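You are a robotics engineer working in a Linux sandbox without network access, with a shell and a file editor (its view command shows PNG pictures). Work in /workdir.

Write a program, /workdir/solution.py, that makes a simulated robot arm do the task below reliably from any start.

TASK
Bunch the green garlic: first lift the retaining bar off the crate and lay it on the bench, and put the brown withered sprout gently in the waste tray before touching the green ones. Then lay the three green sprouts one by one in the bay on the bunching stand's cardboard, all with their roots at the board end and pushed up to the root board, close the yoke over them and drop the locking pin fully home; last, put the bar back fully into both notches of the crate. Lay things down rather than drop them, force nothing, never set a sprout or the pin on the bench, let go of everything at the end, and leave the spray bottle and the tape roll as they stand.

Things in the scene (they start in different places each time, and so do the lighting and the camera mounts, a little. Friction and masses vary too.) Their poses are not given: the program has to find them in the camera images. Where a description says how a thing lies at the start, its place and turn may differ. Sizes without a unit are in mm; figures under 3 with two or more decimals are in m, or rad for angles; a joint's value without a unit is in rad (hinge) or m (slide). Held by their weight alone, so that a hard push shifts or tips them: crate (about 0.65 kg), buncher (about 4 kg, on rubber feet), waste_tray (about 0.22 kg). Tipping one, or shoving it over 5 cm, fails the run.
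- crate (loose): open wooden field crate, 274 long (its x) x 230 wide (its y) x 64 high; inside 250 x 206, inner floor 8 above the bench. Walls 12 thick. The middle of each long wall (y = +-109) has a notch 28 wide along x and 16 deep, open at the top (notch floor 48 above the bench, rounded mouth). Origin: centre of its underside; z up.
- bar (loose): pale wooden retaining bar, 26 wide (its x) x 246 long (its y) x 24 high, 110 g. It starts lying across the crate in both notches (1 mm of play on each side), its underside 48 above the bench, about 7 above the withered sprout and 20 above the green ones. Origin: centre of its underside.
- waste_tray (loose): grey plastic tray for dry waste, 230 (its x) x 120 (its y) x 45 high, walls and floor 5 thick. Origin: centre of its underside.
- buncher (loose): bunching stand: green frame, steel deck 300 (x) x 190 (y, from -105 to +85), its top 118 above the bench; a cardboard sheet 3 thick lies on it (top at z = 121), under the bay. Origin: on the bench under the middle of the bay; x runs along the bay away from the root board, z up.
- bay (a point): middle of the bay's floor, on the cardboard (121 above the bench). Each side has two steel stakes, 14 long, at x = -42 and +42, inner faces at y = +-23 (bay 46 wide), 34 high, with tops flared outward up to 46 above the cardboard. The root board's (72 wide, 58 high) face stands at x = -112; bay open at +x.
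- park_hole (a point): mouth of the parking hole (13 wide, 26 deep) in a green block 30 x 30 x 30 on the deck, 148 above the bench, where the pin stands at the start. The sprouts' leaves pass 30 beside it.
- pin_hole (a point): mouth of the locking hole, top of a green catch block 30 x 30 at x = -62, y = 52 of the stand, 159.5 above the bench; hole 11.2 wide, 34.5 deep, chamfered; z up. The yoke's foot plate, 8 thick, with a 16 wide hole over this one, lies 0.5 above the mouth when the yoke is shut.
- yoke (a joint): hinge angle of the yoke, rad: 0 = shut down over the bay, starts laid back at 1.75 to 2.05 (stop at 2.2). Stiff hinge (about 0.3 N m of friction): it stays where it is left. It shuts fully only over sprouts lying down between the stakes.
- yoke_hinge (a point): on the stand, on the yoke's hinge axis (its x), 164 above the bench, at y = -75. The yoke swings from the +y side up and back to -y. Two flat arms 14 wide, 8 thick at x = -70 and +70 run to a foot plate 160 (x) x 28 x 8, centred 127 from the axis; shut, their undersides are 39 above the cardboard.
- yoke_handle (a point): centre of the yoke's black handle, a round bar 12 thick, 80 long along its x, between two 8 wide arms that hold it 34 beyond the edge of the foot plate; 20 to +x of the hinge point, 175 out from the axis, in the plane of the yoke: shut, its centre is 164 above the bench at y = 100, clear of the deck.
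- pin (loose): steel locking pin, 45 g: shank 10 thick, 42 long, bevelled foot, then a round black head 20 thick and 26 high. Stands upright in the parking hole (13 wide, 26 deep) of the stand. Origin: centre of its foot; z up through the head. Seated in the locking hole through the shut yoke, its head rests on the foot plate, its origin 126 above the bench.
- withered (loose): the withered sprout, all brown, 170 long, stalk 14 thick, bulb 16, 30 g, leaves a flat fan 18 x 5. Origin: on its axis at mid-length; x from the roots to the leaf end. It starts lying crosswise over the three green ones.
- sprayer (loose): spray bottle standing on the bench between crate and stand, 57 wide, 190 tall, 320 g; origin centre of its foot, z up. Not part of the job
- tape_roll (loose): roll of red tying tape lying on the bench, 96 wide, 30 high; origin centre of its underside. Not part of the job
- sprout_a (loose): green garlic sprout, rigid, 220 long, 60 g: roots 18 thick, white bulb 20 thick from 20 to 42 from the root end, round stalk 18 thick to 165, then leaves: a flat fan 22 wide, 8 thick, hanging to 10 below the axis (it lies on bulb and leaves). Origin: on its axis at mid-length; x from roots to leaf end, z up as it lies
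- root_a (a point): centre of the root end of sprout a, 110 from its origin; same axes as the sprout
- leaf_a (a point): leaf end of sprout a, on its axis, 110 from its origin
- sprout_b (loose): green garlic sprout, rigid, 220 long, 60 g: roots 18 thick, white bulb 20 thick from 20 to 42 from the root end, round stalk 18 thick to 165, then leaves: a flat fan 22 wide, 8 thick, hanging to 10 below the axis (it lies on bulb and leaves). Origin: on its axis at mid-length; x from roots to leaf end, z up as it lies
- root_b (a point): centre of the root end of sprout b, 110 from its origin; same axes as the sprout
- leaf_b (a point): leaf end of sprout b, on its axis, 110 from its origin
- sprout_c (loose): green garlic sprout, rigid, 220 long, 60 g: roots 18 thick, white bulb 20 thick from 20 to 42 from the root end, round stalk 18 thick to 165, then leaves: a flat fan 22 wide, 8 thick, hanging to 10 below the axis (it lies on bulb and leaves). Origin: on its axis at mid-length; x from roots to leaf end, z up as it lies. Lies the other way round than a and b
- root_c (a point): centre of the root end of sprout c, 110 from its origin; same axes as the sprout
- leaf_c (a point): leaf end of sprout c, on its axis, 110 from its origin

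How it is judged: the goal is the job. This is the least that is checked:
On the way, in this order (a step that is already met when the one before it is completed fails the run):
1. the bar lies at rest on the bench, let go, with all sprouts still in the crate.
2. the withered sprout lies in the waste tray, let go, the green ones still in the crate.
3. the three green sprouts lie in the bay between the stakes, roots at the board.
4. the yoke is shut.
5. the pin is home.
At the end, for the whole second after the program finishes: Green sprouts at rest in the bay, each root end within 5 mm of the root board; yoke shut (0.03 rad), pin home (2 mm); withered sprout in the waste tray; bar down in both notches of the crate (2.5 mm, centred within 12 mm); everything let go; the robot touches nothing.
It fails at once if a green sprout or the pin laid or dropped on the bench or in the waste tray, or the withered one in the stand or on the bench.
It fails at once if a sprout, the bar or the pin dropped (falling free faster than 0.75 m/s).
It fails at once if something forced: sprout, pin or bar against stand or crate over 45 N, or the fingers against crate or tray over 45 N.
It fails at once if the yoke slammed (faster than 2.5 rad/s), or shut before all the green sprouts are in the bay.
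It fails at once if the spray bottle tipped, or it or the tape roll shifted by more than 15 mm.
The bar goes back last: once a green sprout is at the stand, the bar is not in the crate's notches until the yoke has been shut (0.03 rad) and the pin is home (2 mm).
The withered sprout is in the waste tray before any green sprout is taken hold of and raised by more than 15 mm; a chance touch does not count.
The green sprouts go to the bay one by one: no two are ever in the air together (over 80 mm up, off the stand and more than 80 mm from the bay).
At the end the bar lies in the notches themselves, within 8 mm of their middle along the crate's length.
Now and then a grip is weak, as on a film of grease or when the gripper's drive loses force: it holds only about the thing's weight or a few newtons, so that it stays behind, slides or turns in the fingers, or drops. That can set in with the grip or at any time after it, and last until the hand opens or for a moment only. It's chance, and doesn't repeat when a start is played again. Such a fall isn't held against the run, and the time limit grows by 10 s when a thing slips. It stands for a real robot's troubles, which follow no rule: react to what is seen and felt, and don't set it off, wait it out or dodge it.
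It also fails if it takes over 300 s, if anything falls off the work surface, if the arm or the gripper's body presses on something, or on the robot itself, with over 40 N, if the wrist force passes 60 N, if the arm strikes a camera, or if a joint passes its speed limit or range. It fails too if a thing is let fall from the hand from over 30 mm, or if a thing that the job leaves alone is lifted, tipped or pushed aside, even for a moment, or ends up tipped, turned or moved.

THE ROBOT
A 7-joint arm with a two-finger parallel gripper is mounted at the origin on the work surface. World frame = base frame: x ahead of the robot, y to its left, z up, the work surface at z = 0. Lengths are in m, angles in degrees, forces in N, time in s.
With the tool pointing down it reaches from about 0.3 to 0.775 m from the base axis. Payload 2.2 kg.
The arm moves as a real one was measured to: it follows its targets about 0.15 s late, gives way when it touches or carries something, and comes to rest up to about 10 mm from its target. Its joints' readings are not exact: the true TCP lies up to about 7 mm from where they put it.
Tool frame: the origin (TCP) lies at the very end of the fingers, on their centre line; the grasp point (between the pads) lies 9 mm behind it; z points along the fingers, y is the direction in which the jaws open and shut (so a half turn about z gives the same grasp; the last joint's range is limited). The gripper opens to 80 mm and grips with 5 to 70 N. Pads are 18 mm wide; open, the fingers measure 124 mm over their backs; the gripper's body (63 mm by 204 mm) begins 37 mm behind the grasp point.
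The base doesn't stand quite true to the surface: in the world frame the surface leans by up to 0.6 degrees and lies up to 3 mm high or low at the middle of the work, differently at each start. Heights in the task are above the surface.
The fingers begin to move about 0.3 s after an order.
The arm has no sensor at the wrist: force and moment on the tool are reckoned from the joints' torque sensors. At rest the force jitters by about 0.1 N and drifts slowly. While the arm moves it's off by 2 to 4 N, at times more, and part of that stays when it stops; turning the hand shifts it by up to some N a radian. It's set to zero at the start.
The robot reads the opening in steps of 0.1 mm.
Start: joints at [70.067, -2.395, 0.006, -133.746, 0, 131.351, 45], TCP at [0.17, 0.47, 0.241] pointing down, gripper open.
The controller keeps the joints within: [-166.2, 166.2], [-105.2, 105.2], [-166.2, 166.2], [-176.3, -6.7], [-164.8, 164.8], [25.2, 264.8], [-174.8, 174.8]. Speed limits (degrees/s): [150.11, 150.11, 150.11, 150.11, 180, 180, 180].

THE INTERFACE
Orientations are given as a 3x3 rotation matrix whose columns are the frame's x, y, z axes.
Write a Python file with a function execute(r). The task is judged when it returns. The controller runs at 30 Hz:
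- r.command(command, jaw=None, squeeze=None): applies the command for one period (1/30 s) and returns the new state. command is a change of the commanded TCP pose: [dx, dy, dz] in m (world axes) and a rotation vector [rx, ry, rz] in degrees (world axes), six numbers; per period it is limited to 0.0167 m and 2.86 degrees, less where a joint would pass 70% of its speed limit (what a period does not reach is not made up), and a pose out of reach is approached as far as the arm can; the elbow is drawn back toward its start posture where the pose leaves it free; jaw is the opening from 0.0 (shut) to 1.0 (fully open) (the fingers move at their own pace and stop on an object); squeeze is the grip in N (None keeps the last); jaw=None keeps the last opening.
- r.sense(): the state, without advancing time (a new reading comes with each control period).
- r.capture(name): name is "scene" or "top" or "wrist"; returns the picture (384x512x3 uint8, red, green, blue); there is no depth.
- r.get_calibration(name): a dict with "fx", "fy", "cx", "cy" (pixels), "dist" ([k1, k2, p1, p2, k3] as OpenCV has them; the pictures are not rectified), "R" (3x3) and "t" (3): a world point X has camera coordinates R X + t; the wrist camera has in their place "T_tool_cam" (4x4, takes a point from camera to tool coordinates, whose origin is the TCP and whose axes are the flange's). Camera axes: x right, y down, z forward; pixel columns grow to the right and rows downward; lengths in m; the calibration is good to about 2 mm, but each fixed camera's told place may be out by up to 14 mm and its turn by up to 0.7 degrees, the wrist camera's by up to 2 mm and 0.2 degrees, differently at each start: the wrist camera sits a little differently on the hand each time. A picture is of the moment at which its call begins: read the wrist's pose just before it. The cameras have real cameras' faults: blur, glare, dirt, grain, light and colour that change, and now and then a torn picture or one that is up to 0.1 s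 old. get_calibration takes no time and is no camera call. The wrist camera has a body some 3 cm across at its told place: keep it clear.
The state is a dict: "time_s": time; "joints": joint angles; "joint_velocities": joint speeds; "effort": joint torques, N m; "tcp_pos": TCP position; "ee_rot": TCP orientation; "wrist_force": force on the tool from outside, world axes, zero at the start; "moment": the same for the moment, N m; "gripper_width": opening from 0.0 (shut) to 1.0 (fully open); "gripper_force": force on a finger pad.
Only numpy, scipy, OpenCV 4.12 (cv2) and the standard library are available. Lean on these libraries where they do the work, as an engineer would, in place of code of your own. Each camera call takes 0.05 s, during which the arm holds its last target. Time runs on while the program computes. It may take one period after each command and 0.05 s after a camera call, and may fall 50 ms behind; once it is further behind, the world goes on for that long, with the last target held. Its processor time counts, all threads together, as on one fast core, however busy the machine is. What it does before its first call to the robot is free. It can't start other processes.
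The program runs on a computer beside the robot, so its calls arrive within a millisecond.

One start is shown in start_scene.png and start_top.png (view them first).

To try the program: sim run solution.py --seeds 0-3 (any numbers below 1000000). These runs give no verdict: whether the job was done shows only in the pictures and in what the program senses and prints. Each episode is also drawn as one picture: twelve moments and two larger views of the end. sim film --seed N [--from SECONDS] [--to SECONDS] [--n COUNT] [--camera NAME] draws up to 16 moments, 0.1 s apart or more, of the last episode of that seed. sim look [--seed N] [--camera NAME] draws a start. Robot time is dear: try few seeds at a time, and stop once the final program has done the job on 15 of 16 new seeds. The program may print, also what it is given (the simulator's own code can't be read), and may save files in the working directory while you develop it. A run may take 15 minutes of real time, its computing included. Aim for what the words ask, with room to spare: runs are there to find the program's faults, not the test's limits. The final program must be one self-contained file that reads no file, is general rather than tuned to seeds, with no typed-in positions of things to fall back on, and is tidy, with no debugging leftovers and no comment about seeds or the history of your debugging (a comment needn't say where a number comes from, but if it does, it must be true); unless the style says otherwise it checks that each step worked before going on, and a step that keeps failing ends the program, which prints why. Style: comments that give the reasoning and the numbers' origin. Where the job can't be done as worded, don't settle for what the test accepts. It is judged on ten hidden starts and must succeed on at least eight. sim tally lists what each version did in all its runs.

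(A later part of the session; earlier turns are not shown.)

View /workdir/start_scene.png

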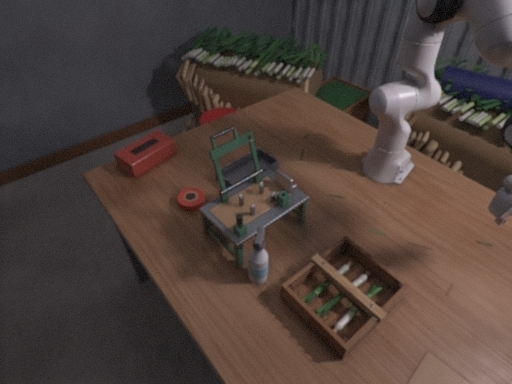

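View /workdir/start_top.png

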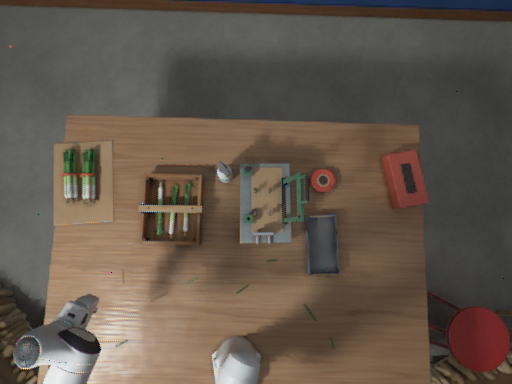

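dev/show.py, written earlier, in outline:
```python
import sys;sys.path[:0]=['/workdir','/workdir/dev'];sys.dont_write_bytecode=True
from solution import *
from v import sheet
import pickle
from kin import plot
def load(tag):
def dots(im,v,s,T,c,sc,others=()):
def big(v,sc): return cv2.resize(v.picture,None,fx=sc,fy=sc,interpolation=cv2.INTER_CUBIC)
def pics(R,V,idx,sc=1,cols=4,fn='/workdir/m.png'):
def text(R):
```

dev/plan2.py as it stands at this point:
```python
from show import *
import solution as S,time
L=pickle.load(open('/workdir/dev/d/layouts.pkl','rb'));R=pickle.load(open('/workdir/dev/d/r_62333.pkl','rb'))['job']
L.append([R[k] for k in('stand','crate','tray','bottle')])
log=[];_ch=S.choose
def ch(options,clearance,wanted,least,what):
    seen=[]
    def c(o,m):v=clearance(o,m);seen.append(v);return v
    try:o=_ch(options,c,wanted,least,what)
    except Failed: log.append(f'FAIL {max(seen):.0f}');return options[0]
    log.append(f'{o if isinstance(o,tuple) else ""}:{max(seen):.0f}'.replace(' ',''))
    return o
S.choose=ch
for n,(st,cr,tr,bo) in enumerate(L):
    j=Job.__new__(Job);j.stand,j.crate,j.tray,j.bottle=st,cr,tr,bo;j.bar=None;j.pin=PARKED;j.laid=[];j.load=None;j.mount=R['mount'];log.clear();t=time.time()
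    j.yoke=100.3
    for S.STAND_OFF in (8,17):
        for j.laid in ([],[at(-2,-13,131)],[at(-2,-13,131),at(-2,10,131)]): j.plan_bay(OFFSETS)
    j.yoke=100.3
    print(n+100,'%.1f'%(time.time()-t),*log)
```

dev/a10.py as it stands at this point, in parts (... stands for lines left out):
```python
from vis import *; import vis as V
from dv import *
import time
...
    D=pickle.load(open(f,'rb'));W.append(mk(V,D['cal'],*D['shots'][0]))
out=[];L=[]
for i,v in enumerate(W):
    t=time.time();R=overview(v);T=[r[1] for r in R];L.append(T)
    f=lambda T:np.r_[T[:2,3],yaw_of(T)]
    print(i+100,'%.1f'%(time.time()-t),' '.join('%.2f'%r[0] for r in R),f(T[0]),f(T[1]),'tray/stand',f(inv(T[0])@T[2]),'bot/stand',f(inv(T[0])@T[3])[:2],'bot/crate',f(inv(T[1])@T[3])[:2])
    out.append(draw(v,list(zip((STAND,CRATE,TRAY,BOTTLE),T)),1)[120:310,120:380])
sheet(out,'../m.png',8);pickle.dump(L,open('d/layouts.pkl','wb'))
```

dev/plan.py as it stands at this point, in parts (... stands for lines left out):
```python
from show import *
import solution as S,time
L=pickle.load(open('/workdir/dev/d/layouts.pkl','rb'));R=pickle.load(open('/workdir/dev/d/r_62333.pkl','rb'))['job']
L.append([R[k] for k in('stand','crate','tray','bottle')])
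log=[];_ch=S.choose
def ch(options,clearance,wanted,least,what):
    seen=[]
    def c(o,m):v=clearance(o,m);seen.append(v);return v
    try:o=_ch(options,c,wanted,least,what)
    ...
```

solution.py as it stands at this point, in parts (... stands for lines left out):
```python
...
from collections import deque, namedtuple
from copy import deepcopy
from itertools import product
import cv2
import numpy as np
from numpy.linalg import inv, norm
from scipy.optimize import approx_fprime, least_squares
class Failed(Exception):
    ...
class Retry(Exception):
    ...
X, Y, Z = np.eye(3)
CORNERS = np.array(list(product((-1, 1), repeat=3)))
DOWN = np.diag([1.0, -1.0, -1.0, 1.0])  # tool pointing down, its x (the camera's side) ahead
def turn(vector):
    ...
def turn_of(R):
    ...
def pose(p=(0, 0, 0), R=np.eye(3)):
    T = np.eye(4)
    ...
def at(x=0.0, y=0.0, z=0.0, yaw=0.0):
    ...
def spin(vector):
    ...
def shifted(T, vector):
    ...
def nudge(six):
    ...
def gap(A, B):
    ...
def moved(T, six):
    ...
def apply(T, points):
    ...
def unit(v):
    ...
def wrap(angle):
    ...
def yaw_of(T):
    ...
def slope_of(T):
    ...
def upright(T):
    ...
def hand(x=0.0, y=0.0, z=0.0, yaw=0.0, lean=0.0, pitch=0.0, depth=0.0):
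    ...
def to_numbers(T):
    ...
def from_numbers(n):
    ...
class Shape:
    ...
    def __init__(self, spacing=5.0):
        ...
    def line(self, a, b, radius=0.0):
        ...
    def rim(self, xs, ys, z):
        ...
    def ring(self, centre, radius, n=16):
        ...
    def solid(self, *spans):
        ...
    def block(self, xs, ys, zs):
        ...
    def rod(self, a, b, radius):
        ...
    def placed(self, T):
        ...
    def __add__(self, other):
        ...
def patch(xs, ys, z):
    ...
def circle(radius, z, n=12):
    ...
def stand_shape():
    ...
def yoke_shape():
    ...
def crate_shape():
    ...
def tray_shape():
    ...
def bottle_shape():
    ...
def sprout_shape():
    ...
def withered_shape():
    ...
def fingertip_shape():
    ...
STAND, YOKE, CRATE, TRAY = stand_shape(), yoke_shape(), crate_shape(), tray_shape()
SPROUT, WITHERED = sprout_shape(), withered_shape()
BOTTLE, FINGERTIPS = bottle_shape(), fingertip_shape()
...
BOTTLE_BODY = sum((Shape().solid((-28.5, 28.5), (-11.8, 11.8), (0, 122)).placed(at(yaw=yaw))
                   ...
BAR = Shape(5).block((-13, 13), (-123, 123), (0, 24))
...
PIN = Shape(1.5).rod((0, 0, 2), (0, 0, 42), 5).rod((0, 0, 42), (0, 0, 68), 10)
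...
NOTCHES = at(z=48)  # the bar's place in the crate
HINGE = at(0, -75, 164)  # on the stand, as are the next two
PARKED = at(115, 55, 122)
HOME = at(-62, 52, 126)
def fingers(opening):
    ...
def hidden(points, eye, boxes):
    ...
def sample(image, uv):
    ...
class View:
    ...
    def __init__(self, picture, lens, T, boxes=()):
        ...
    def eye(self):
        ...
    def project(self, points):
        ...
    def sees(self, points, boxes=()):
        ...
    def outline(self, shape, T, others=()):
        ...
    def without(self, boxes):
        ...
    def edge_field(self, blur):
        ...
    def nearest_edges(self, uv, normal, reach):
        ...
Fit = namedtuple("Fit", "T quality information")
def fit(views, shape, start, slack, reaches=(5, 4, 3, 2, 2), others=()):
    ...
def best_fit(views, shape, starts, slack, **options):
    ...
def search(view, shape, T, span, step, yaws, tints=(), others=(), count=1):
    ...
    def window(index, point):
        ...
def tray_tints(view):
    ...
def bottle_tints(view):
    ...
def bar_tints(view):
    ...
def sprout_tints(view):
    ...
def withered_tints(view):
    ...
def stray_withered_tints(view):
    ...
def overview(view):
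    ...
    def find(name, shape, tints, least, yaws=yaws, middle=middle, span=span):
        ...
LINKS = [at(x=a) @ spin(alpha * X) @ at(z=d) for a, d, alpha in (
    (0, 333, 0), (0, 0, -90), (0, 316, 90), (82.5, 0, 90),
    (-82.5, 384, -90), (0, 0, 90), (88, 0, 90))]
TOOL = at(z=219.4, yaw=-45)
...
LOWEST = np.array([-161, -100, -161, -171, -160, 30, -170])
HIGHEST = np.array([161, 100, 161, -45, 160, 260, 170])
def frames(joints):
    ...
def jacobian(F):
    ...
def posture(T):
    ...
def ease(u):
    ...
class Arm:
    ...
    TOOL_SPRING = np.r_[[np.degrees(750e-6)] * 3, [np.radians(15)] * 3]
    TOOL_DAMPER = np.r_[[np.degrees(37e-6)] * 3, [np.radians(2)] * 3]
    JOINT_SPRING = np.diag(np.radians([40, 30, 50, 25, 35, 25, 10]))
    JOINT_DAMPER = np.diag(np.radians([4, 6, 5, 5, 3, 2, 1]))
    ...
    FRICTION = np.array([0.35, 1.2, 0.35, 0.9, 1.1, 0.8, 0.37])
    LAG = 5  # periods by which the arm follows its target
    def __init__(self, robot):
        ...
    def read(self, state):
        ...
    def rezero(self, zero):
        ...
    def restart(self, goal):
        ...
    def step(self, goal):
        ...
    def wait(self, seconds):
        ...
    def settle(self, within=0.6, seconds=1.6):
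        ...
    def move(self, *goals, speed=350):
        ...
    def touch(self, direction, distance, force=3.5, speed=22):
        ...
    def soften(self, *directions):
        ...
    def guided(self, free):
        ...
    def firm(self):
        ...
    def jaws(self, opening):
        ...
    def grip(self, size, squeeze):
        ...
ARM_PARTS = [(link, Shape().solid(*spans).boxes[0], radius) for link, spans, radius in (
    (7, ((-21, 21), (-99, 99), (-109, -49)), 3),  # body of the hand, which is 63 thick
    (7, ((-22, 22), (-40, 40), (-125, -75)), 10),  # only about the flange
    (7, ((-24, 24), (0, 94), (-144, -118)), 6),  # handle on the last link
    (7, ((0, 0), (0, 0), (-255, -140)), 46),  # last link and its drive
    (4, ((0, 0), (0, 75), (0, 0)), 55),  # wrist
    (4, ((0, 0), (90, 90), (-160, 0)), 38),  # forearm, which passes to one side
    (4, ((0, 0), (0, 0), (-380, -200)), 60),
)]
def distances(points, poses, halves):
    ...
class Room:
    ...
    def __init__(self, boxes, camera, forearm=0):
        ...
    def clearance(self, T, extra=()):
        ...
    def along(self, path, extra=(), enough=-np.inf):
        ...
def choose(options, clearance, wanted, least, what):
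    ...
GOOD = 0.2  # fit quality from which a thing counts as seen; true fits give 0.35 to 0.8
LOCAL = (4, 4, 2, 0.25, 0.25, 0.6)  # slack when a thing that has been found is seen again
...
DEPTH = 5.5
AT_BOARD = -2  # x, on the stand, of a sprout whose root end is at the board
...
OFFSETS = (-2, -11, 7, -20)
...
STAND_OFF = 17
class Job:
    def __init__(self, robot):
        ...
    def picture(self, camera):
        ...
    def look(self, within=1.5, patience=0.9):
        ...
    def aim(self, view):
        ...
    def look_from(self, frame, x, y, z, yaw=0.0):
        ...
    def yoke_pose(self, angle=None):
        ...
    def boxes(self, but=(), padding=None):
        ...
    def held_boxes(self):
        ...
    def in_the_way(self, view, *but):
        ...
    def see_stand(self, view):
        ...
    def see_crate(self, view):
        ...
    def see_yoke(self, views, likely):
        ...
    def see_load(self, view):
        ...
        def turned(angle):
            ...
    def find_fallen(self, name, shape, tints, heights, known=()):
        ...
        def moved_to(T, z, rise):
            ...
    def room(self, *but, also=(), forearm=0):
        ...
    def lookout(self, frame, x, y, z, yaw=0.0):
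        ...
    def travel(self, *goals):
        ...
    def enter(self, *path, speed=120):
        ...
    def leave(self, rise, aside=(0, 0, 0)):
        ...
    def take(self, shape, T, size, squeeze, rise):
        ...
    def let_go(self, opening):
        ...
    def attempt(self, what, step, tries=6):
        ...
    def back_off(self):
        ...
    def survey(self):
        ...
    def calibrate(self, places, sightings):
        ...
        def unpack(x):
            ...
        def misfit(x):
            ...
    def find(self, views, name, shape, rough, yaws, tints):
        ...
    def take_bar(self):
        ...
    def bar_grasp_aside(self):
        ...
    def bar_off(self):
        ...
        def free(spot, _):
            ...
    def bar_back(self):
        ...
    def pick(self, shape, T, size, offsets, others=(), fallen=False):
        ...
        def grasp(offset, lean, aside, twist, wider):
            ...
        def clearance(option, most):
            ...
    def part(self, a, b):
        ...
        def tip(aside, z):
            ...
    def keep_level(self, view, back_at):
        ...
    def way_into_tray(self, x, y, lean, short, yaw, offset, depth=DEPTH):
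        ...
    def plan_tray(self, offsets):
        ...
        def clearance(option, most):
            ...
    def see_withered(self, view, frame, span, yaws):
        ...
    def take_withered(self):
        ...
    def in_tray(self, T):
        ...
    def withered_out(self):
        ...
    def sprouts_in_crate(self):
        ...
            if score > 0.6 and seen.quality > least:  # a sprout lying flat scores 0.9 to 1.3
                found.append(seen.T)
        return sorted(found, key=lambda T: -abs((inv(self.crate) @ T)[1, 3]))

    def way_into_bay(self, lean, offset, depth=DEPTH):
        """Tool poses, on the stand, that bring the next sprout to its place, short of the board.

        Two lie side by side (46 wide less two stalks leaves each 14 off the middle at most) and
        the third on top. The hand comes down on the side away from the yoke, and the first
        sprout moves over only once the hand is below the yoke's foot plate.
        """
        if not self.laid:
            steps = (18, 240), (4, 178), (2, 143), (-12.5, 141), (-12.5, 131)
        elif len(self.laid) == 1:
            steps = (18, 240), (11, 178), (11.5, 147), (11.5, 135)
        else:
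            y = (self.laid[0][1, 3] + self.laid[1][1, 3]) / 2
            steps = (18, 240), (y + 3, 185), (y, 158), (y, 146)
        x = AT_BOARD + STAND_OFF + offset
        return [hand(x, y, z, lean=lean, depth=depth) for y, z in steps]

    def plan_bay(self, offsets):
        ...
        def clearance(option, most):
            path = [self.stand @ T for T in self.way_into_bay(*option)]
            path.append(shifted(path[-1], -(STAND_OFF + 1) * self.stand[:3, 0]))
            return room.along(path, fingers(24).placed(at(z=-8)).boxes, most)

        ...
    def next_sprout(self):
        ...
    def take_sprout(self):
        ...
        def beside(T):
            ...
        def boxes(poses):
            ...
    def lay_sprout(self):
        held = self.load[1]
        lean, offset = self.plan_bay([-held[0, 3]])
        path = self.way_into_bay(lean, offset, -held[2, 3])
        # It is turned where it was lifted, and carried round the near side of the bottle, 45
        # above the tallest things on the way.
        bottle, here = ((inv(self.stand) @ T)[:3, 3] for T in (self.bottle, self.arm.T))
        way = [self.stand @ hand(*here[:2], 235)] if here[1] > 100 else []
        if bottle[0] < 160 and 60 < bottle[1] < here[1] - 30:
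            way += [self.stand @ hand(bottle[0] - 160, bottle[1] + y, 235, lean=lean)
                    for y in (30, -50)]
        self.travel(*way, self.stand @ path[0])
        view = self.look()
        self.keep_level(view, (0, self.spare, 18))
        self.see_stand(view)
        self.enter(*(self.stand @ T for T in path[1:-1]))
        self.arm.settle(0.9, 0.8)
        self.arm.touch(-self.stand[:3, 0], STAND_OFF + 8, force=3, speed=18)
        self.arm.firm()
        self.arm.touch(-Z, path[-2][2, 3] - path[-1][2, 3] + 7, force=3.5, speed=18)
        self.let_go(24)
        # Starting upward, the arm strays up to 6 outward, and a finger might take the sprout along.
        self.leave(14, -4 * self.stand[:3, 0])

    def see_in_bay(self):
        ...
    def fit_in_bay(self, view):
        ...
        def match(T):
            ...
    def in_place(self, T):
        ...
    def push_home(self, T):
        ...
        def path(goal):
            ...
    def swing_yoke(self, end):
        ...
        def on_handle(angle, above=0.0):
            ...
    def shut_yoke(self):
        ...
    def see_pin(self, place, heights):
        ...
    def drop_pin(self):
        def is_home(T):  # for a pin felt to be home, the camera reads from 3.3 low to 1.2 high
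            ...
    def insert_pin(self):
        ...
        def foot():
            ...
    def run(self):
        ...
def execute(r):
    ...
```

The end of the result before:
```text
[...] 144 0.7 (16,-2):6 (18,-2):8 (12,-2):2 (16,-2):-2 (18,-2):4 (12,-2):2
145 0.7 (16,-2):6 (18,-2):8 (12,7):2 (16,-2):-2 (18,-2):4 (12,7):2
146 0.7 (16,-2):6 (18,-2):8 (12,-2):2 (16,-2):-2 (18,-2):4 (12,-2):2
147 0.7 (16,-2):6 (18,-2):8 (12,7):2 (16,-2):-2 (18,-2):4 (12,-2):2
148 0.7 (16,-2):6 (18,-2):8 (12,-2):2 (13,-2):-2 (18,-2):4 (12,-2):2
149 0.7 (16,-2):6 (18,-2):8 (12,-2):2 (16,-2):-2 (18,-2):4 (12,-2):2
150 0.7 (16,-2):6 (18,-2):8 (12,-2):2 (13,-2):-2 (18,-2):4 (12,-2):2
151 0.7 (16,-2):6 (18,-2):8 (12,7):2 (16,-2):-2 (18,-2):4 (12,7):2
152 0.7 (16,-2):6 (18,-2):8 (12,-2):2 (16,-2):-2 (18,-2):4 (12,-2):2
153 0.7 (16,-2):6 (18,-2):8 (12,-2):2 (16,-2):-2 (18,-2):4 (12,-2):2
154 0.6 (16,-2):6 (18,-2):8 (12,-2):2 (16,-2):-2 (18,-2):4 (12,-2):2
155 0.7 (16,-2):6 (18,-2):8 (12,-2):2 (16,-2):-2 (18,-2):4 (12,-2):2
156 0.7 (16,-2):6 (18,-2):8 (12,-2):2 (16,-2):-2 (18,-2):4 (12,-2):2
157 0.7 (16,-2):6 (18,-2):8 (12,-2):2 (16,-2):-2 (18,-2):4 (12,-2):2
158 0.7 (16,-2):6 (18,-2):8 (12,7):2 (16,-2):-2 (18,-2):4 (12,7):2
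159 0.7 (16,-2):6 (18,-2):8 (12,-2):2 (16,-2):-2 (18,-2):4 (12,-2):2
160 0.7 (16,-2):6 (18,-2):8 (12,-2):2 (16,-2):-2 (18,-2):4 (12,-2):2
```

```bash
cd /workdir/dev && cat > q18.py <<'E'
from show import *
import solution as S
R=pickle.load(open('d/r_5833.pkl','rb'));J=R['job'];j=Job.__new__(Job);j.__dict__.update(J);j.pin=PARKED;j.laid=[];j.load=None;j.bar=None
print(J['mount'][:3,3])
B=j.boxes(['sprouts'],{'yoke':4})
def worst(path):
    o=[]
    for b in B:
        r=Room([b],j.mount[:3,3]);P=r.parts
        for k in range(len(P)+1):
            r.parts=P[k:k+1] or P[:1];ex=() if k<len(P) else fingers(24).placed(at(z=-8)).boxes
            if norm(b[0][:3,3]-path[-1][:3,3])<300:o.append((round(min(r.clearance(T,ex) for T in path),1),k,(inv(j.stand)@b[0])[:3,3].round().tolist()))
    return sorted(o)[:4]
for j.yoke in(100.3,112):
  B=j.boxes(['sprouts'],{'yoke':4})
  for S.STAND_OFF in(8,13,17):
    for lean in(7,16):print(j.yoke,S.STAND_OFF,lean,worst([j.stand@T for T in j.way_into_bay(lean,-2)[1:-1]]),worst([j.stand@T for T in j.way_into_bay(lean,-2)[-1:]])[:1])
L=[l for l in R['log'] if 88.3<l[0]<89];j.yoke=112.5;j.stand=[e for e in R['ev'] if e[1]>89][0][7];B=j.boxes(['sprouts']);print(worst([l[1] for l in L]));print([(inv(j.stand)@l[1])[:3,3] for l in L[8:16]])
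E
python3 q18.py | sed 's/np.float64//g'
```

```text
[ 81.9  23.2 -94.2]
100.3 8 7 [((-10.6), 2, [0.0, -98.0, 289.0]), ((-0.6), 0, [0.0, -98.0, 289.0]), ((-0.6), 8, [0.0, -98.0, 289.0]), ((4.5), 2, [-20.0, -104.0, 321.0])] [((-9.4), 2, [0.0, -98.0, 289.0])]
100.3 8 16 [((5.9), 0, [0.0, -98.0, 289.0]), ((5.9), 8, [0.0, -98.0, 289.0]), ((8.6), 0, [42.0, 28.0, 144.0]), ((8.6), 8, [42.0, 28.0, 144.0])] [((7.0), 0, [42.0, 28.0, 144.0])]
100.3 13 7 [((-10.6), 2, [0.0, -98.0, 289.0]), ((-0.6), 0, [0.0, -98.0, 289.0]), ((-0.6), 8, [0.0, -98.0, 289.0]), ((4.5), 2, [-20.0, -104.0, 321.0])] [((-9.4), 2, [0.0, -98.0, 289.0])]
100.3 13 16 [((4.8), 0, [42.0, 28.0, 144.0]), ((4.8), 8, [42.0, 28.0, 144.0]), ((5.9), 0, [0.0, -98.0, 289.0]), ((5.9), 8, [0.0, -98.0, 289.0])] [((2.0), 0, [42.0, 28.0, 144.0])]
100.3 17 7 [((-10.6), 2, [0.0, -98.0, 289.0]), ((-0.6), 0, [0.0, -98.0, 289.0]), ((-0.6), 8, [0.0, -98.0, 289.0]), ((4.5), 2, [-20.0, -104.0, 321.0])] [((-9.4), 2, [0.0, -98.0, 289.0])]
100.3 17 16 [((3.0), 0, [42.0, 28.0, 144.0]), ((3.0), 8, [42.0, 28.0, 144.0]), ((5.9), 0, [0.0, -98.0, 289.0]), ((5.9), 8, [0.0, -98.0, 289.0])] [((-2.0), 0, [42.0, 28.0, 144.0])]
112 8 7 [((10.5), 2, [0.0, -123.0, 282.0]), ((12.8), 0, [0.0, -123.0, 282.0]), ((12.8), 8, [0.0, -123.0, 282.0]), ((12.9), 0, [42.0, 28.0, 144.0])] [((7.5), 0, [42.0, 28.0, 144.0])]
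112 8 16 [((8.6), 0, [42.0, 28.0, 144.0]), ((8.6), 8, [42.0, 28.0, 144.0]), ((16.0), 0, [-42.0, 28.0, 144.0]), ((16.0), 8, [-42.0, 28.0, 144.0])] [((7.0), 0, [42.0, 28.0, 144.0])]
112 13 7 [((10.3), 0, [42.0, 28.0, 144.0]), ((10.3), 8, [42.0, 28.0, 144.0]), ((10.5), 2, [0.0, -123.0, 282.0]), ((12.7), 0, [0.0, -123.0, 282.0])] [((2.7), 0, [42.0, 28.0, 144.0])]
112 13 16 [((4.8), 0, [42.0, 28.0, 144.0]), ((4.8), 8, [42.0, 28.0, 144.0]), ((15.5), 8, [42.0, -28.0, 144.0]), ((19.0), 0, [42.0, -28.0, 144.0])] [((2.0), 0, [42.0, 28.0, 144.0])]
112 17 7 [((9.3), 0, [42.0, 28.0, 144.0]), ((9.3), 8, [42.0, 28.0, 144.0]), ((10.5), 2, [0.0, -123.0, 282.0]), ((11.7), 8, [42.0, -28.0, 144.0])] [((-0.4), 0, [42.0, 28.0, 144.0])]
112 17 16 [((3.0), 0, [42.0, 28.0, 144.0]), ((3.0), 8, [42.0, 28.0, 144.0]), ((11.5), 8, [42.0, -28.0, 144.0]), ((18.4), 0, [42.0, -28.0, 144.0])] [((-2.0), 0, [42.0, 28.0, 144.0])]
[((7.7), 0, [42.0, 28.0, 144.0]), ((7.7), 8, [42.0, 28.0, 144.0]), ((11.5), 8, [42.0, -28.0, 144.0]), ((14.5), 0, [42.0, -28.0, 144.0])]
[array([ 12.7,  -5.3, 134.1]), array([ 13.2,  -8.4, 135.2]), array([ 13.2, -11.7, 135.7]), array([ 12.8, -14.3, 135.7]), array([ 12.7, -13.9, 135.4]), array([ 12.7, -13.1, 135. ]), array([ 12.8, -12.5, 134.7]), array([ 12.8, -12.2, 134.6])]
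```

```bash
cd /workdir && python3 - <<'E'
exec(open('dev/ed.py').read())
between('''        """Tool poses, on the stand, that bring the next sprout''','''
        Two lie side by side''','''        """Tool poses, on the stand, for the next sprout: into the bay, to the board, and down.
''')
rep('''        x = AT_BOARD + STAND_OFF + offset
        return [hand(x, y, z, lean=lean, depth=depth) for y, z in steps]''','''        points = [(STAND_OFF, *step) for step in steps[:-1]] + [(0, *step) for step in steps[-2:]]
        return [hand(AT_BOARD + offset + x, y, z, lean=lean, depth=depth) for x, y, z in points]''')
rep("            path.append(shifted(path[-1], -(STAND_OFF + 1) * self.stand[:3, 0]))\n","")
rep("        self.enter(*(self.stand @ T for T in path[1:-1]))\n","        self.enter(*(self.stand @ T for T in path[1:-3]))\n        self.enter(self.stand @ path[-3], speed=45)  # slowly, so as not to overshoot into a stake\n")
save()
E
python3 -m pyflakes solution.py; awk 'length>100' solution.py; sed -n '/def way_into_bay/,/def next_sprout/p' solution.py; (cd dev; sed -i 's/in (8,17)/in (17,)/' plan2.py; python3 plan2.py | cut -d' ' -f3- | sort | uniq -c); md5sum solution.py; sim run solution.py --seeds 400-403 | tee dev/f3.txt
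```

```text
            score, start = search(view, SPROUT, self.stand @ T, (20, span), 1, yaws, tints, others)[0]
    def way_into_bay(self, lean, offset, depth=DEPTH):
        """Tool poses, on the stand, for the next sprout: into the bay, to the board, and down.

        Two lie side by side (46 wide less two stalks leaves each 14 off the middle at most) and
        the third on top. The hand comes down on the side away from the yoke, and the first
        sprout moves over only once the hand is below the yoke's foot plate.
        """
        if not self.laid:
            steps = (18, 240), (4, 178), (2, 143), (-12.5, 141), (-12.5, 131)
        elif len(self.laid) == 1:
            steps = (18, 240), (11, 178), (11.5, 147), (11.5, 135)
        else:
            y = (self.laid[0][1, 3] + self.laid[1][1, 3]) / 2
            steps = (18, 240), (y + 3, 185), (y, 158), (y, 146)
        points = [(STAND_OFF, *step) for step in steps[:-1]] + [(0, *step) for step in steps[-2:]]
        return [hand(AT_BOARD + offset + x, y, z, lean=lean, depth=depth) for x, y, z in points]

    def plan_bay(self, offsets):
        """The hand's lean in the bay, and its offset along the sprout.

        Leaning away from the yoke clears it, and for the second sprout lifts the inner finger
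        over the first one. The bottle may stand in the way of that.
        """
        leans = ((13, 16, 10, 7), (18, 14, 10, 6, 2), (6, 9, 12, 3))[len(self.laid)]
        options = list(product(leans, offsets))
        options.sort(key=lambda o: leans.index(o[0]) + offsets.index(o[1]))
        room = self.room("sprouts")

        def clearance(option, most):
            path = [self.stand @ T for T in self.way_into_bay(*option)]
            return room.along(path, fingers(24).placed(at(z=-8)).boxes, most)

        return choose(options, clearance, 2, -5, "lay a sprout in the bay")

    def next_sprout(self):
      1 (16,-2):3 (14,-2):7 (12,-2):2
      1 (16,-2):3 (18,-11):4 (12,-2):2
      1 (16,-2):3 (18,-2):6 (12,-2):2
      1 (16,-2):3 (18,-2):9 (12,-11):2
     46 (16,-2):3 (18,-2):9 (12,-2):2
      1 (16,-2):3 (18,-2):9 (12,-20):2
      9 (16,-2):3 (18,-2):9 (12,7):2
      1 (16,-2):3 (6,-2):5 (12,-2):2
5129af391e54b2c78934793f9295094b  solution.py
seed 400: ran (187.72 s, 8.97 s of it while the program computed)
  peaks (forces smoothed over 0.04 s; joint_speed as a share of its limit): {'wrist_N': 12.19, 'joint_speed': 0.45}
  printed:
     32.6 s  done: lay the bar on the bench (felt and seen)
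     62.3 s  done: put the withered sprout in the tray (at +2, -12 mm from its middle)
     86.6 s  done: lay the first green sprout in the bay (root -0.4 mm from the board, -13 mm off the middle)
    108.5 s  done: lay the second green sprout in the bay (root 0.0 mm from the board, +9 mm off the middle)
    135.2 s  done: lay the third green sprout in the bay (root 1.0 mm from the board, +0 mm off the middle)
    150.9 s  done: shut the yoke (-0.2 degrees)
    166.5 s  done: put the pin home (felt at +0.4 mm, seen at -1.0 mm)
    185.7 s  done: put the bar back (+1.0 mm off centre)
seed 401: ran (191.62 s, 9.38 s of it while the program computed)
  peaks (forces smoothed over 0.04 s; joint_speed as a share of its limit): {'wrist_N': 8.59, 'joint_speed': 0.47}
  printed:
     32.7 s  done: lay the bar on the bench (felt and seen)
     62.5 s  done: put the withered sprout in the tray (at +1, +1 mm from its middle)
     93.4 s  done: lay the first green sprout in the bay (root -0.0 mm from the board, -14 mm off the middle)
    116.7 s  done: lay the second green sprout in the bay (root -0.1 mm from the board, +9 mm off the middle)
    139.6 s  done: lay the third green sprout in the bay (root 0.7 mm from the board, -1 mm off the middle)
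    155.1 s  done: shut the yoke (-0.1 degrees)
    170.6 s  done: put the pin home (felt at +0.5 mm, seen at -1.8 mm)
    189.7 s  done: put the bar back (-0.3 mm off centre)
seed 402: ran (191.87 s, 8.82 s of it while the program computed)
  peaks (forces smoothed over 0.04 s; joint_speed as a share of its limit): {'wrist_N': 8.98, 'joint_speed': 0.47}
  printed:
     32.4 s  done: lay the bar on the bench (felt and seen)
     62.6 s  done: put the withered sprout in the tray (at -12, -0 mm from its middle)
     93.5 s  done: lay the first green sprout in the bay (root -0.3 mm from the board, -14 mm off the middle)
    116.1 s  done: lay the second green sprout in the bay (root 0.1 mm from the board, +10 mm off the middle)
    139.6 s  done: lay the third green sprout in the bay (root 0.1 mm from the board, -0 mm off the middle)
    155.2 s  done: shut the yoke (-0.3 degrees)
    171.0 s  done: put the pin home (felt at +0.0 mm, seen at -2.3 mm)
    189.8 s  done: put the bar back (+1.2 mm off centre)
seed 403: ran (190.77 s, 8.86 s of it while the program computed)
  peaks (forces smoothed over 0.04 s; joint_speed as a share of its limit): {'wrist_N': 9.39, 'joint_speed': 0.44}
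  printed:
     32.6 s  done: lay the bar on the bench (felt and seen)
     63.0 s  done: put the withered sprout in the tray (at +1, -0 mm from its middle)
     88.5 s  done: lay the first green sprout in the bay (root -0.2 mm from the board, -14 mm off the middle)
    116.3 s  done: lay the second green sprout in the bay (root 0.4 mm from the board, +9 mm off the middle)
    138.6 s  done: lay the third green sprout in the bay (root 1.5 mm from the board, +0 mm off the middle)
    154.1 s  done: shut the yoke (-0.3 degrees)
    169.6 s  done: put the pin home (felt at -0.4 mm, seen at -2.0 mm)
    188.7 s  done: put the bar back (-0.1 mm off centre)
seed 400 drawn, picture: /workdir/pics/film_52_400.png
seed 401 drawn, picture: /workdir/pics/film_52_401.png
seed 402 drawn, picture: /workdir/pics/film_52_402.png
seed 403 drawn, picture: /workdir/pics/film_52_403.png
4 run
```

```bash
cd /workdir && sim run solution.py --seeds 404-407 | tee dev/f4.txt
```

```text
seed 404: ran (191.67 s, 9.48 s of it while the program computed)
  peaks (forces smoothed over 0.04 s; joint_speed as a share of its limit): {'wrist_N': 9.08, 'joint_speed': 0.45}
  printed:
     32.6 s  done: lay the bar on the bench (felt and seen)
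     62.5 s  done: put the withered sprout in the tray (at -13, +1 mm from its middle)
     86.8 s  done: lay the first green sprout in the bay (root 0.0 mm from the board, -14 mm off the middle)
    113.2 s  done: lay the second green sprout in the bay (root 0.1 mm from the board, +10 mm off the middle)
    134.2 s  trouble, trying to lay the third green sprout in the bay: the sprout does not lie in its place
    139.7 s  done: lay the third green sprout in the bay (root 0.8 mm from the board, +3 mm off the middle)
    155.3 s  done: shut the yoke (-0.0 degrees)
    171.0 s  done: put the pin home (felt at +0.7 mm, seen at -2.3 mm)
    189.6 s  done: put the bar back (-0.7 mm off centre)
seed 405: ran (191.03 s, 9.08 s of it while the program computed)
  peaks (forces smoothed over 0.04 s; joint_speed as a share of its limit): {'wrist_N': 10.65, 'joint_speed': 0.47}
  printed:
     32.3 s  done: lay the bar on the bench (felt and seen)
     63.0 s  done: put the withered sprout in the tray (at -0, -0 mm from its middle)
     88.6 s  done: lay the first green sprout in the bay (root -0.3 mm from the board, -13 mm off the middle)
    110.3 s  done: lay the second green sprout in the bay (root -0.4 mm from the board, +10 mm off the middle)
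    138.0 s  done: lay the third green sprout in the bay (root 0.4 mm from the board, -0 mm off the middle)
    153.8 s  done: shut the yoke (0.2 degrees)
    169.9 s  done: put the pin home (felt at +0.7 mm, seen at -1.5 mm)
    189.0 s  done: put the bar back (+0.0 mm off centre)
seed 406: ran (186.71 s, 8.86 s of it while the program computed)
  peaks (forces smoothed over 0.04 s; joint_speed as a share of its limit): {'wrist_N': 9.32, 'joint_speed': 0.49}
  printed:
     32.1 s  done: lay the bar on the bench (felt and seen)
     61.6 s  done: put the withered sprout in the tray (at +1, +1 mm from its middle)
     91.5 s  done: lay the first green sprout in the bay (root 0.1 mm from the board, -14 mm off the middle)
    113.2 s  done: lay the second green sprout in the bay (root -0.0 mm from the board, +9 mm off the middle)
    134.6 s  done: lay the third green sprout in the bay (root 0.6 mm from the board, -0 mm off the middle)
    150.4 s  done: shut the yoke (-0.0 degrees)
    165.6 s  done: put the pin home (felt at -0.3 mm, seen at -2.3 mm)
    184.6 s  done: put the bar back (-0.9 mm off centre)
seed 407: ran (190.03 s, 9.22 s of it while the program computed)
  peaks (forces smoothed over 0.04 s; joint_speed as a share of its limit): {'wrist_N': 9.79, 'joint_speed': 0.48}
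  printed:
     32.0 s  done: lay the bar on the bench (felt and seen)
     62.1 s  done: put the withered sprout in the tray (at +1, -1 mm from its middle)
     87.9 s  done: lay the first green sprout in the bay (root 0.2 mm from the board, -14 mm off the middle)
    115.0 s  done: lay the second green sprout in the bay (root 0.1 mm from the board, +9 mm off the middle)
    137.1 s  done: lay the third green sprout in the bay (root 0.6 mm from the board, +0 mm off the middle)
    152.7 s  done: shut the yoke (-0.5 degrees)
    168.8 s  done: put the pin home (felt at -0.7 mm, seen at -2.3 mm)
    188.0 s  done: put the bar back (+0.4 mm off centre)
seed 404 drawn, picture: /workdir/pics/film_56_404.png
seed 405 drawn, picture: /workdir/pics/film_56_405.png
seed 406 drawn, picture: /workdir/pics/film_56_406.png
seed 407 drawn, picture: /workdir/pics/film_56_407.png
4 run
```

```bash
cd /workdir && sim run solution.py --seeds 408-411 | tee dev/f5.txt; sim film --seed 404 --from 130.5 --to 139.7 --n 12 --camera wrist
```

```text
seed 408: ran (195.65 s, 9.58 s of it while the program computed)
  peaks (forces smoothed over 0.04 s; joint_speed as a share of its limit): {'wrist_N': 11.3, 'joint_speed': 0.49}
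  printed:
     32.4 s  done: lay the bar on the bench (felt and seen)
     40.1 s  trouble, trying to put the withered sprout in the tray: the grip went weak
     70.5 s  done: put the withered sprout in the tray (at +0, +1 mm from its middle)
     94.6 s  done: lay the first green sprout in the bay (root -0.3 mm from the board, -14 mm off the middle)
    121.2 s  done: lay the second green sprout in the bay (root -0.3 mm from the board, +10 mm off the middle)
    142.4 s  done: lay the third green sprout in the bay (root 1.8 mm from the board, -0 mm off the middle)
    159.0 s  done: shut the yoke (-0.2 degrees)
    174.9 s  done: put the pin home (felt at -0.1 mm, seen at -2.4 mm)
    193.7 s  done: put the bar back (+0.8 mm off centre)
seed 409: ran (204.53 s, 10.42 s of it while the program computed)
  peaks (forces smoothed over 0.04 s; joint_speed as a share of its limit): {'wrist_N': 10.15, 'joint_speed': 0.57}
  printed:
     32.1 s  done: lay the bar on the bench (felt and seen)
     57.9 s  done: put the withered sprout in the tray (at +1, -8 mm from its middle)
     70.7 s  trouble, trying to lay the first green sprout in the bay: the grip went weak
     92.5 s  done: lay the first green sprout in the bay (root 0.1 mm from the board, -10 mm off the middle)
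    102.1 s  trouble, trying to lay the second green sprout in the bay: the grip went weak
    124.1 s  done: lay the second green sprout in the bay (root -0.5 mm from the board, +10 mm off the middle)
    151.8 s  done: lay the third green sprout in the bay (root 0.6 mm from the board, -0 mm off the middle)
    167.1 s  done: shut the yoke (-0.1 degrees)
    183.5 s  done: put the pin home (felt at +0.0 mm, seen at -1.7 mm)
    202.5 s  done: put the bar back (+0.2 mm off centre)
seed 410: ran (186.28 s, 9.37 s of it while the program computed)
  peaks (forces smoothed over 0.04 s; joint_speed as a share of its limit): {'wrist_N': 10.51, 'joint_speed': 0.57}
  printed:
     32.0 s  done: lay the bar on the bench (felt and seen)
     57.2 s  done: put the withered sprout in the tray (at -12, -9 mm from its middle)
     88.2 s  done: lay the first green sprout in the bay (root -0.2 mm from the board, -14 mm off the middle)
    110.5 s  done: lay the second green sprout in the bay (root -1.1 mm from the board, +11 mm off the middle)
    132.6 s  done: lay the third green sprout in the bay (root 1.3 mm from the board, +0 mm off the middle)
    148.6 s  done: shut the yoke (-0.1 degrees)
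    165.3 s  done: put the pin home (felt at +0.2 mm, seen at -2.2 mm)
    184.3 s  done: put the bar back (+0.2 mm off centre)
seed 411: ran (186.7 s, 8.68 s of it while the program computed)
  peaks (forces smoothed over 0.04 s; joint_speed as a share of its limit): {'wrist_N': 9.25, 'joint_speed': 0.47}
  printed:
     32.1 s  done: lay the bar on the bench (felt and seen)
     61.6 s  done: put the withered sprout in the tray (at -12, -0 mm from its middle)
     91.6 s  done: lay the first green sprout in the bay (root 0.1 mm from the board, -14 mm off the middle)
    113.3 s  done: lay the second green sprout in the bay (root 0.2 mm from the board, +10 mm off the middle)
    135.1 s  done: lay the third green sprout in the bay (root 0.1 mm from the board, +1 mm off the middle)
    149.9 s  done: shut the yoke (-0.0 degrees)
    165.8 s  done: put the pin home (felt at -0.2 mm, seen at -0.8 mm)
    184.7 s  done: put the bar back (-0.4 mm off centre)
seed 408 drawn, picture: /workdir/pics/film_60_408.png
seed 409 drawn, picture: /workdir/pics/film_60_409.png
seed 410 drawn, picture: /workdir/pics/film_60_410.png
seed 411 drawn, picture: /workdir/pics/film_60_411.png
4 run
picture: /workdir/pics/part_13_404.png
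```

View /workdir/pics/part_13_404.png

```bash
cd /workdir && sim run solution.py --seeds 412-415 | tee dev/f6.txt; sim tally | tail -4; md5sum solution.py
```

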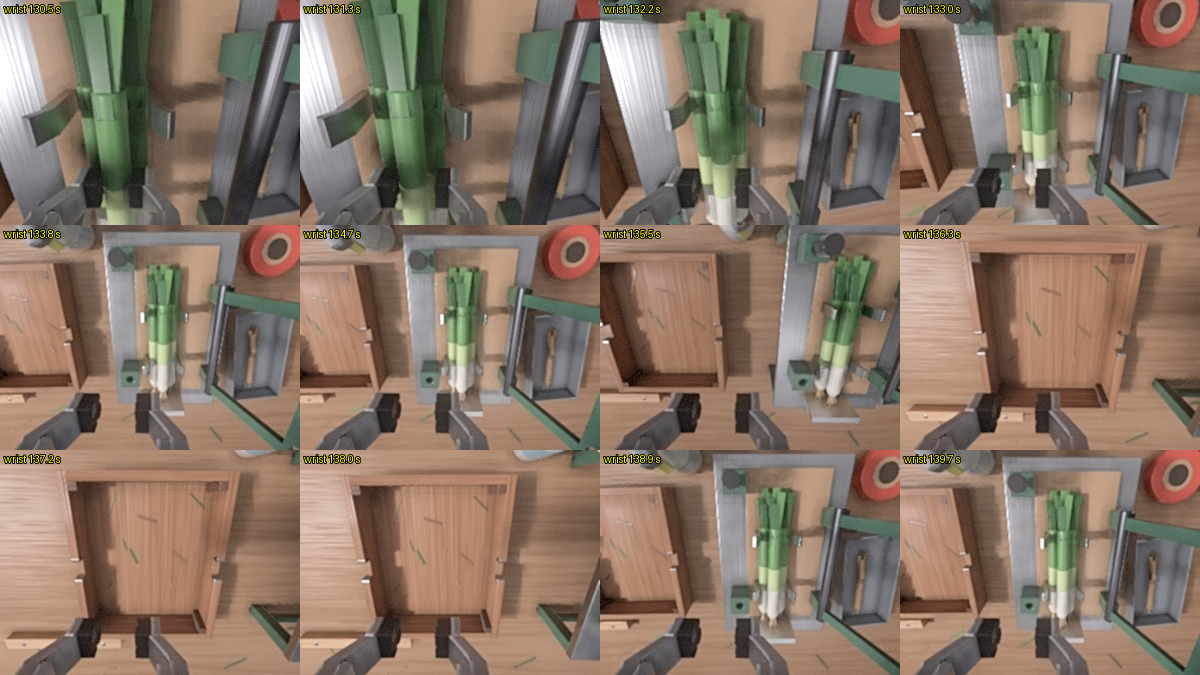

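```text
seed 412: ran (62.85 s, 4.08 s of it while the program computed)
  peaks (forces smoothed over 0.04 s; joint_speed as a share of its limit): {'wrist_N': 4.77, 'joint_speed': 0.5}
  printed:
     31.8 s  done: lay the bar on the bench (felt and seen)
     61.0 s  done: put the withered sprout in the tray (at -1, +2 mm from its middle)
    Stopped: no room to move the arm (clearance -4 mm)
seed 413: ran (203.5 s, 10.43 s of it while the program computed)
  peaks (forces smoothed over 0.04 s; joint_speed as a share of its limit): {'wrist_N': 7.72, 'joint_speed': 0.45}
  printed:
     26.6 s  trouble, trying to lay the bar on the bench: the grip went weak
     45.6 s  done: lay the bar on the bench (felt and seen)
     75.2 s  done: put the withered sprout in the tray (at -13, -11 mm from its middle)
    105.2 s  done: lay the first green sprout in the bay (root -0.7 mm from the board, -13 mm off the middle)
    127.2 s  done: lay the second green sprout in the bay (root -0.3 mm from the board, +10 mm off the middle)
    149.8 s  done: lay the third green sprout in the bay (root -0.1 mm from the board, -0 mm off the middle)
    165.8 s  done: shut the yoke (-0.4 degrees)
    182.3 s  done: put the pin home (felt at +0.2 mm, seen at -1.8 mm)
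    201.4 s  done: put the bar back (+0.1 mm off centre)
seed 414: ran (190.77 s, 9.26 s of it while the program computed)
  peaks (forces smoothed over 0.04 s; joint_speed as a share of its limit): {'wrist_N': 9.09, 'joint_speed': 0.6}
  printed:
     32.9 s  done: lay the bar on the bench (felt and seen)
     58.3 s  done: put the withered sprout in the tray (at -0, -6 mm from its middle)
     85.2 s  done: lay the first green sprout in the bay (root -0.3 mm from the board, -14 mm off the middle)
    108.6 s  done: lay the second green sprout in the bay (root -0.3 mm from the board, +10 mm off the middle)
    137.6 s  done: lay the third green sprout in the bay (root 0.3 mm from the board, -0 mm off the middle)
    152.9 s  done: shut the yoke (-0.3 degrees)
    169.7 s  done: put the pin home (felt at -0.2 mm, seen at +1.6 mm)
    188.7 s  done: put the bar back (+0.4 mm off centre)
seed 415: ran (205.8 s, 10.42 s of it while the program computed)
  peaks (forces smoothed over 0.04 s; joint_speed as a share of its limit): {'wrist_N': 8.52, 'joint_speed': 0.59}
  printed:
     32.2 s  done: lay the bar on the bench (felt and seen)
     40.2 s  trouble, trying to put the withered sprout in the tray: the grip went weak
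     65.1 s  done: put the withered sprout in the tray (at +2, -14 mm from its middle)
     90.6 s  done: lay the first green sprout in the bay (root -0.2 mm from the board, -14 mm off the middle)
    112.3 s  done: lay the second green sprout in the bay (root -0.5 mm from the board, +11 mm off the middle)
    124.0 s  trouble, trying to lay the third green sprout in the bay: the grip went weak
    153.5 s  done: lay the third green sprout in the bay (root 0.3 mm from the board, -1 mm off the middle)
    169.3 s  done: shut the yoke (-0.1 degrees)
    184.9 s  done: put the pin home (felt at -0.2 mm, seen at -2.2 mm)
    203.7 s  done: put the bar back (-0.1 mm off centre)
seed 412 drawn, picture: /workdir/pics/film_64_412.png
seed 413 drawn, picture: /workdir/pics/film_64_413.png
seed 414 drawn, picture: /workdir/pics/film_64_414.png
seed 415 drawn, picture: /workdir/pics/film_64_415.png
4 run
version 8, dev/rec.py: 3 runs, on seeds 203,304,306; peak wrist force 43 N, highest fall 7 mm, largest shift of a thing to be left alone 0 mm
version 9, solution.py: 8 runs, on seeds 300-307; peak wrist force 26 N, highest fall 2 mm, largest shift of a thing to be left alone 0 mm
version 10, dev/inj2.py: 2 runs, on seeds 304,306; peak wrist force 21 N, highest fall 4 mm, largest shift of a thing to be left alone 0 mm
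version 11, solution.py as it stands: 16 runs, on seeds 400-415; peak wrist force 12 N, highest fall 2 mm, largest shift of a thing to be left alone 0 mm
5129af391e54b2c78934793f9295094b  solution.py
```

```bash
cd /workdir && python3 - <<'E'
import cv2,glob,numpy as np
o=[]
for s in range(400,416):
    im=cv2.imread(glob.glob(f'pics/film_*_{s}.png')[0]);a=cv2.resize(im[675:,:600],(300,225));b=cv2.resize(im[675+160:675+340,600+200:600+480],(350,225),interpolation=cv2.INTER_CUBIC)
    t=np.hstack([a,b]);cv2.putText(t,str(s),(4,40),0,.8,(0,255,255),2);o.append(t)
o+= [0*o[0]]*2
cv2.imwrite('m.png',np.vstack([np.hstack(o[i:i+3]) for i in range(0,18,3)]))
E
cd dev; cat > q19.py <<'E'
from show import *
import solution as S,types
L=pickle.load(open('d/layouts.pkl','rb'));R=pickle.load(open('d/r_62333.pkl','rb'))['job'];bad=0;n=0
for k,(st,cr,tr,bo) in enumerate(L):
    for yoke in(100.5,106,112,117.5):
        j=Job.__new__(Job);j.stand,j.crate,j.tray,j.bottle=st,cr,tr,bo;j.bar=cr@at(-190,180);j.pin=PARKED;j.laid=[];j.load=None;j.mount=R['mount'];j.yoke=yoke
        j.arm=types.SimpleNamespace(width=22,opening=22,move=lambda *a:0);n+=1
        try:
            j.arm.goal=j.lookout(tr,0,-100,200);j.travel(j.lookout(cr,30,20,215))
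        except Failed as e:bad+=1;print(k+100,yoke,e,tr[:2,3],st[:2,3])
print(bad,n)
E
python3 q19.py
```

View /workdir/m.png

```text
0 240
```

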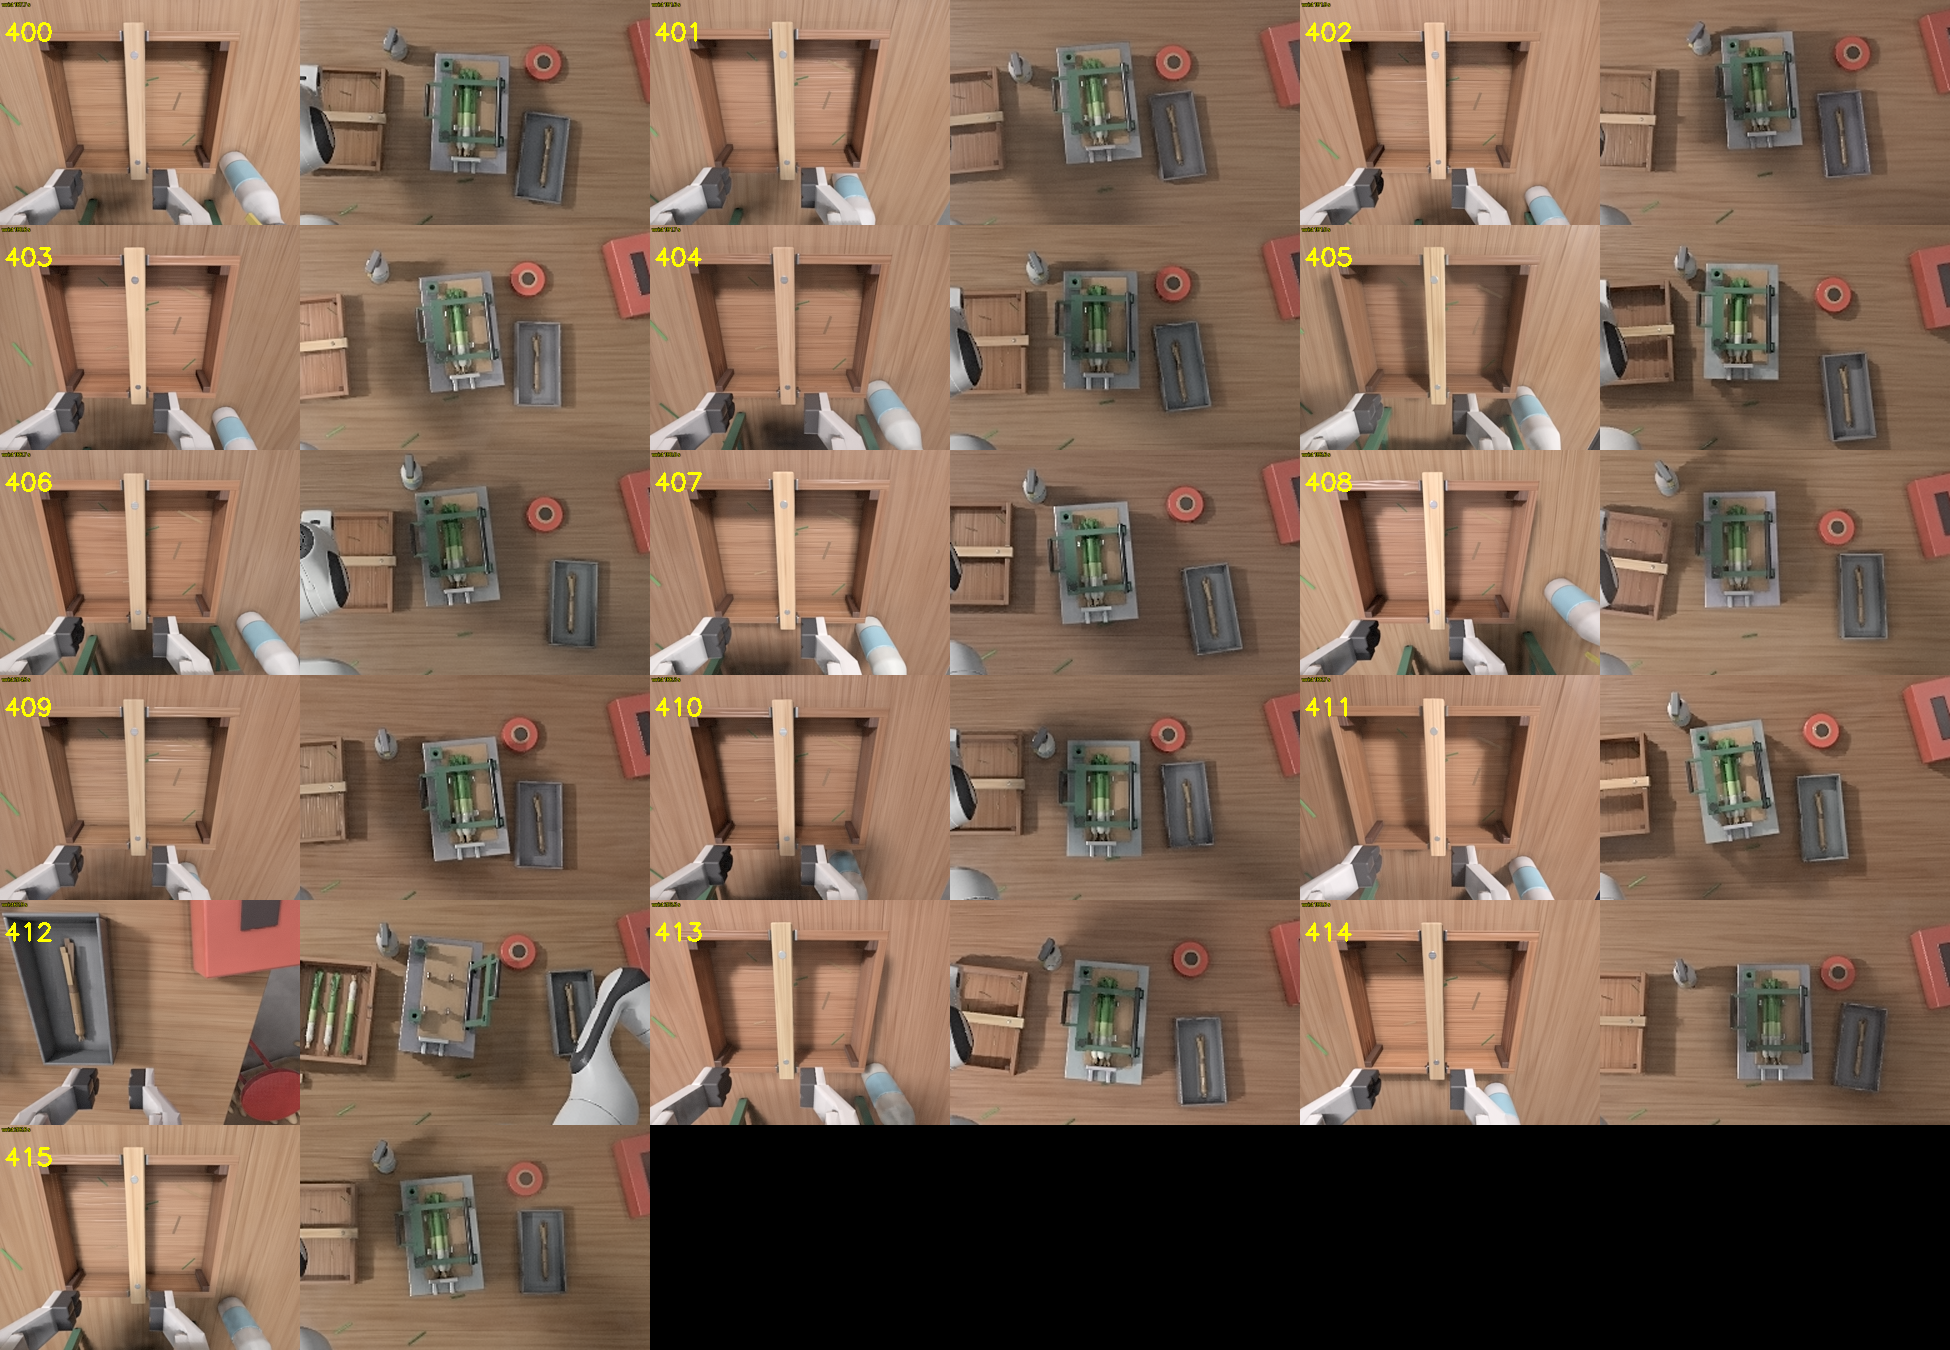

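```bash
cd /workdir && md5sum solution.py && wc -l solution.py && sim tally | tail -60
```

```text
5129af391e54b2c78934793f9295094b  solution.py
1898 solution.py
version 1, dev/g1.py: 1 runs, on seeds 3; peak wrist force 2 N, highest fall 0 mm, largest shift of a thing to be left alone 0 mm
version 2, dev/g2.py: 1 runs, on seeds 3; peak wrist force 2 N, highest fall 0 mm, largest shift of a thing to be left alone 0 mm
version 3, dev/g3.py: 12 runs, on seeds 10-21; peak wrist force 0 N, highest fall 0 mm, largest shift of a thing to be left alone 0 mm
version 4, dev/rec.py: 3 runs, on seeds 3; peak wrist force 12 N, highest fall 1 mm, largest shift of a thing to be left alone 0 mm
version 5, dev/rec.py: 4 runs, on seeds 3-6; peak wrist force 16 N, highest fall 4 mm, largest shift of a thing to be left alone 0 mm
version 6, dev/inj.py: 10 runs, on seeds 22-25,104,124,131,133; peak wrist force 20 N, highest fall 202 mm, largest shift of a thing to be left alone 0 mm
version 7, solution.py: 4 runs, on seeds 200-203; peak wrist force 30 N, highest fall 15 mm, largest shift of a thing to be left alone 0 mm
version 8, dev/rec.py: 3 runs, on seeds 203,304,306; peak wrist force 43 N, highest fall 7 mm, largest shift of a thing to be left alone 0 mm
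version 9, solution.py: 8 runs, on seeds 300-307; peak wrist force 26 N, highest fall 2 mm, largest shift of a thing to be left alone 0 mm
version 10, dev/inj2.py: 2 runs, on seeds 304,306; peak wrist force 21 N, highest fall 4 mm, largest shift of a thing to be left alone 0 mm
version 11, solution.py as it stands: 16 runs, on seeds 400-415; peak wrist force 12 N, highest fall 2 mm, largest shift of a thing to be left alone 0 mm
```

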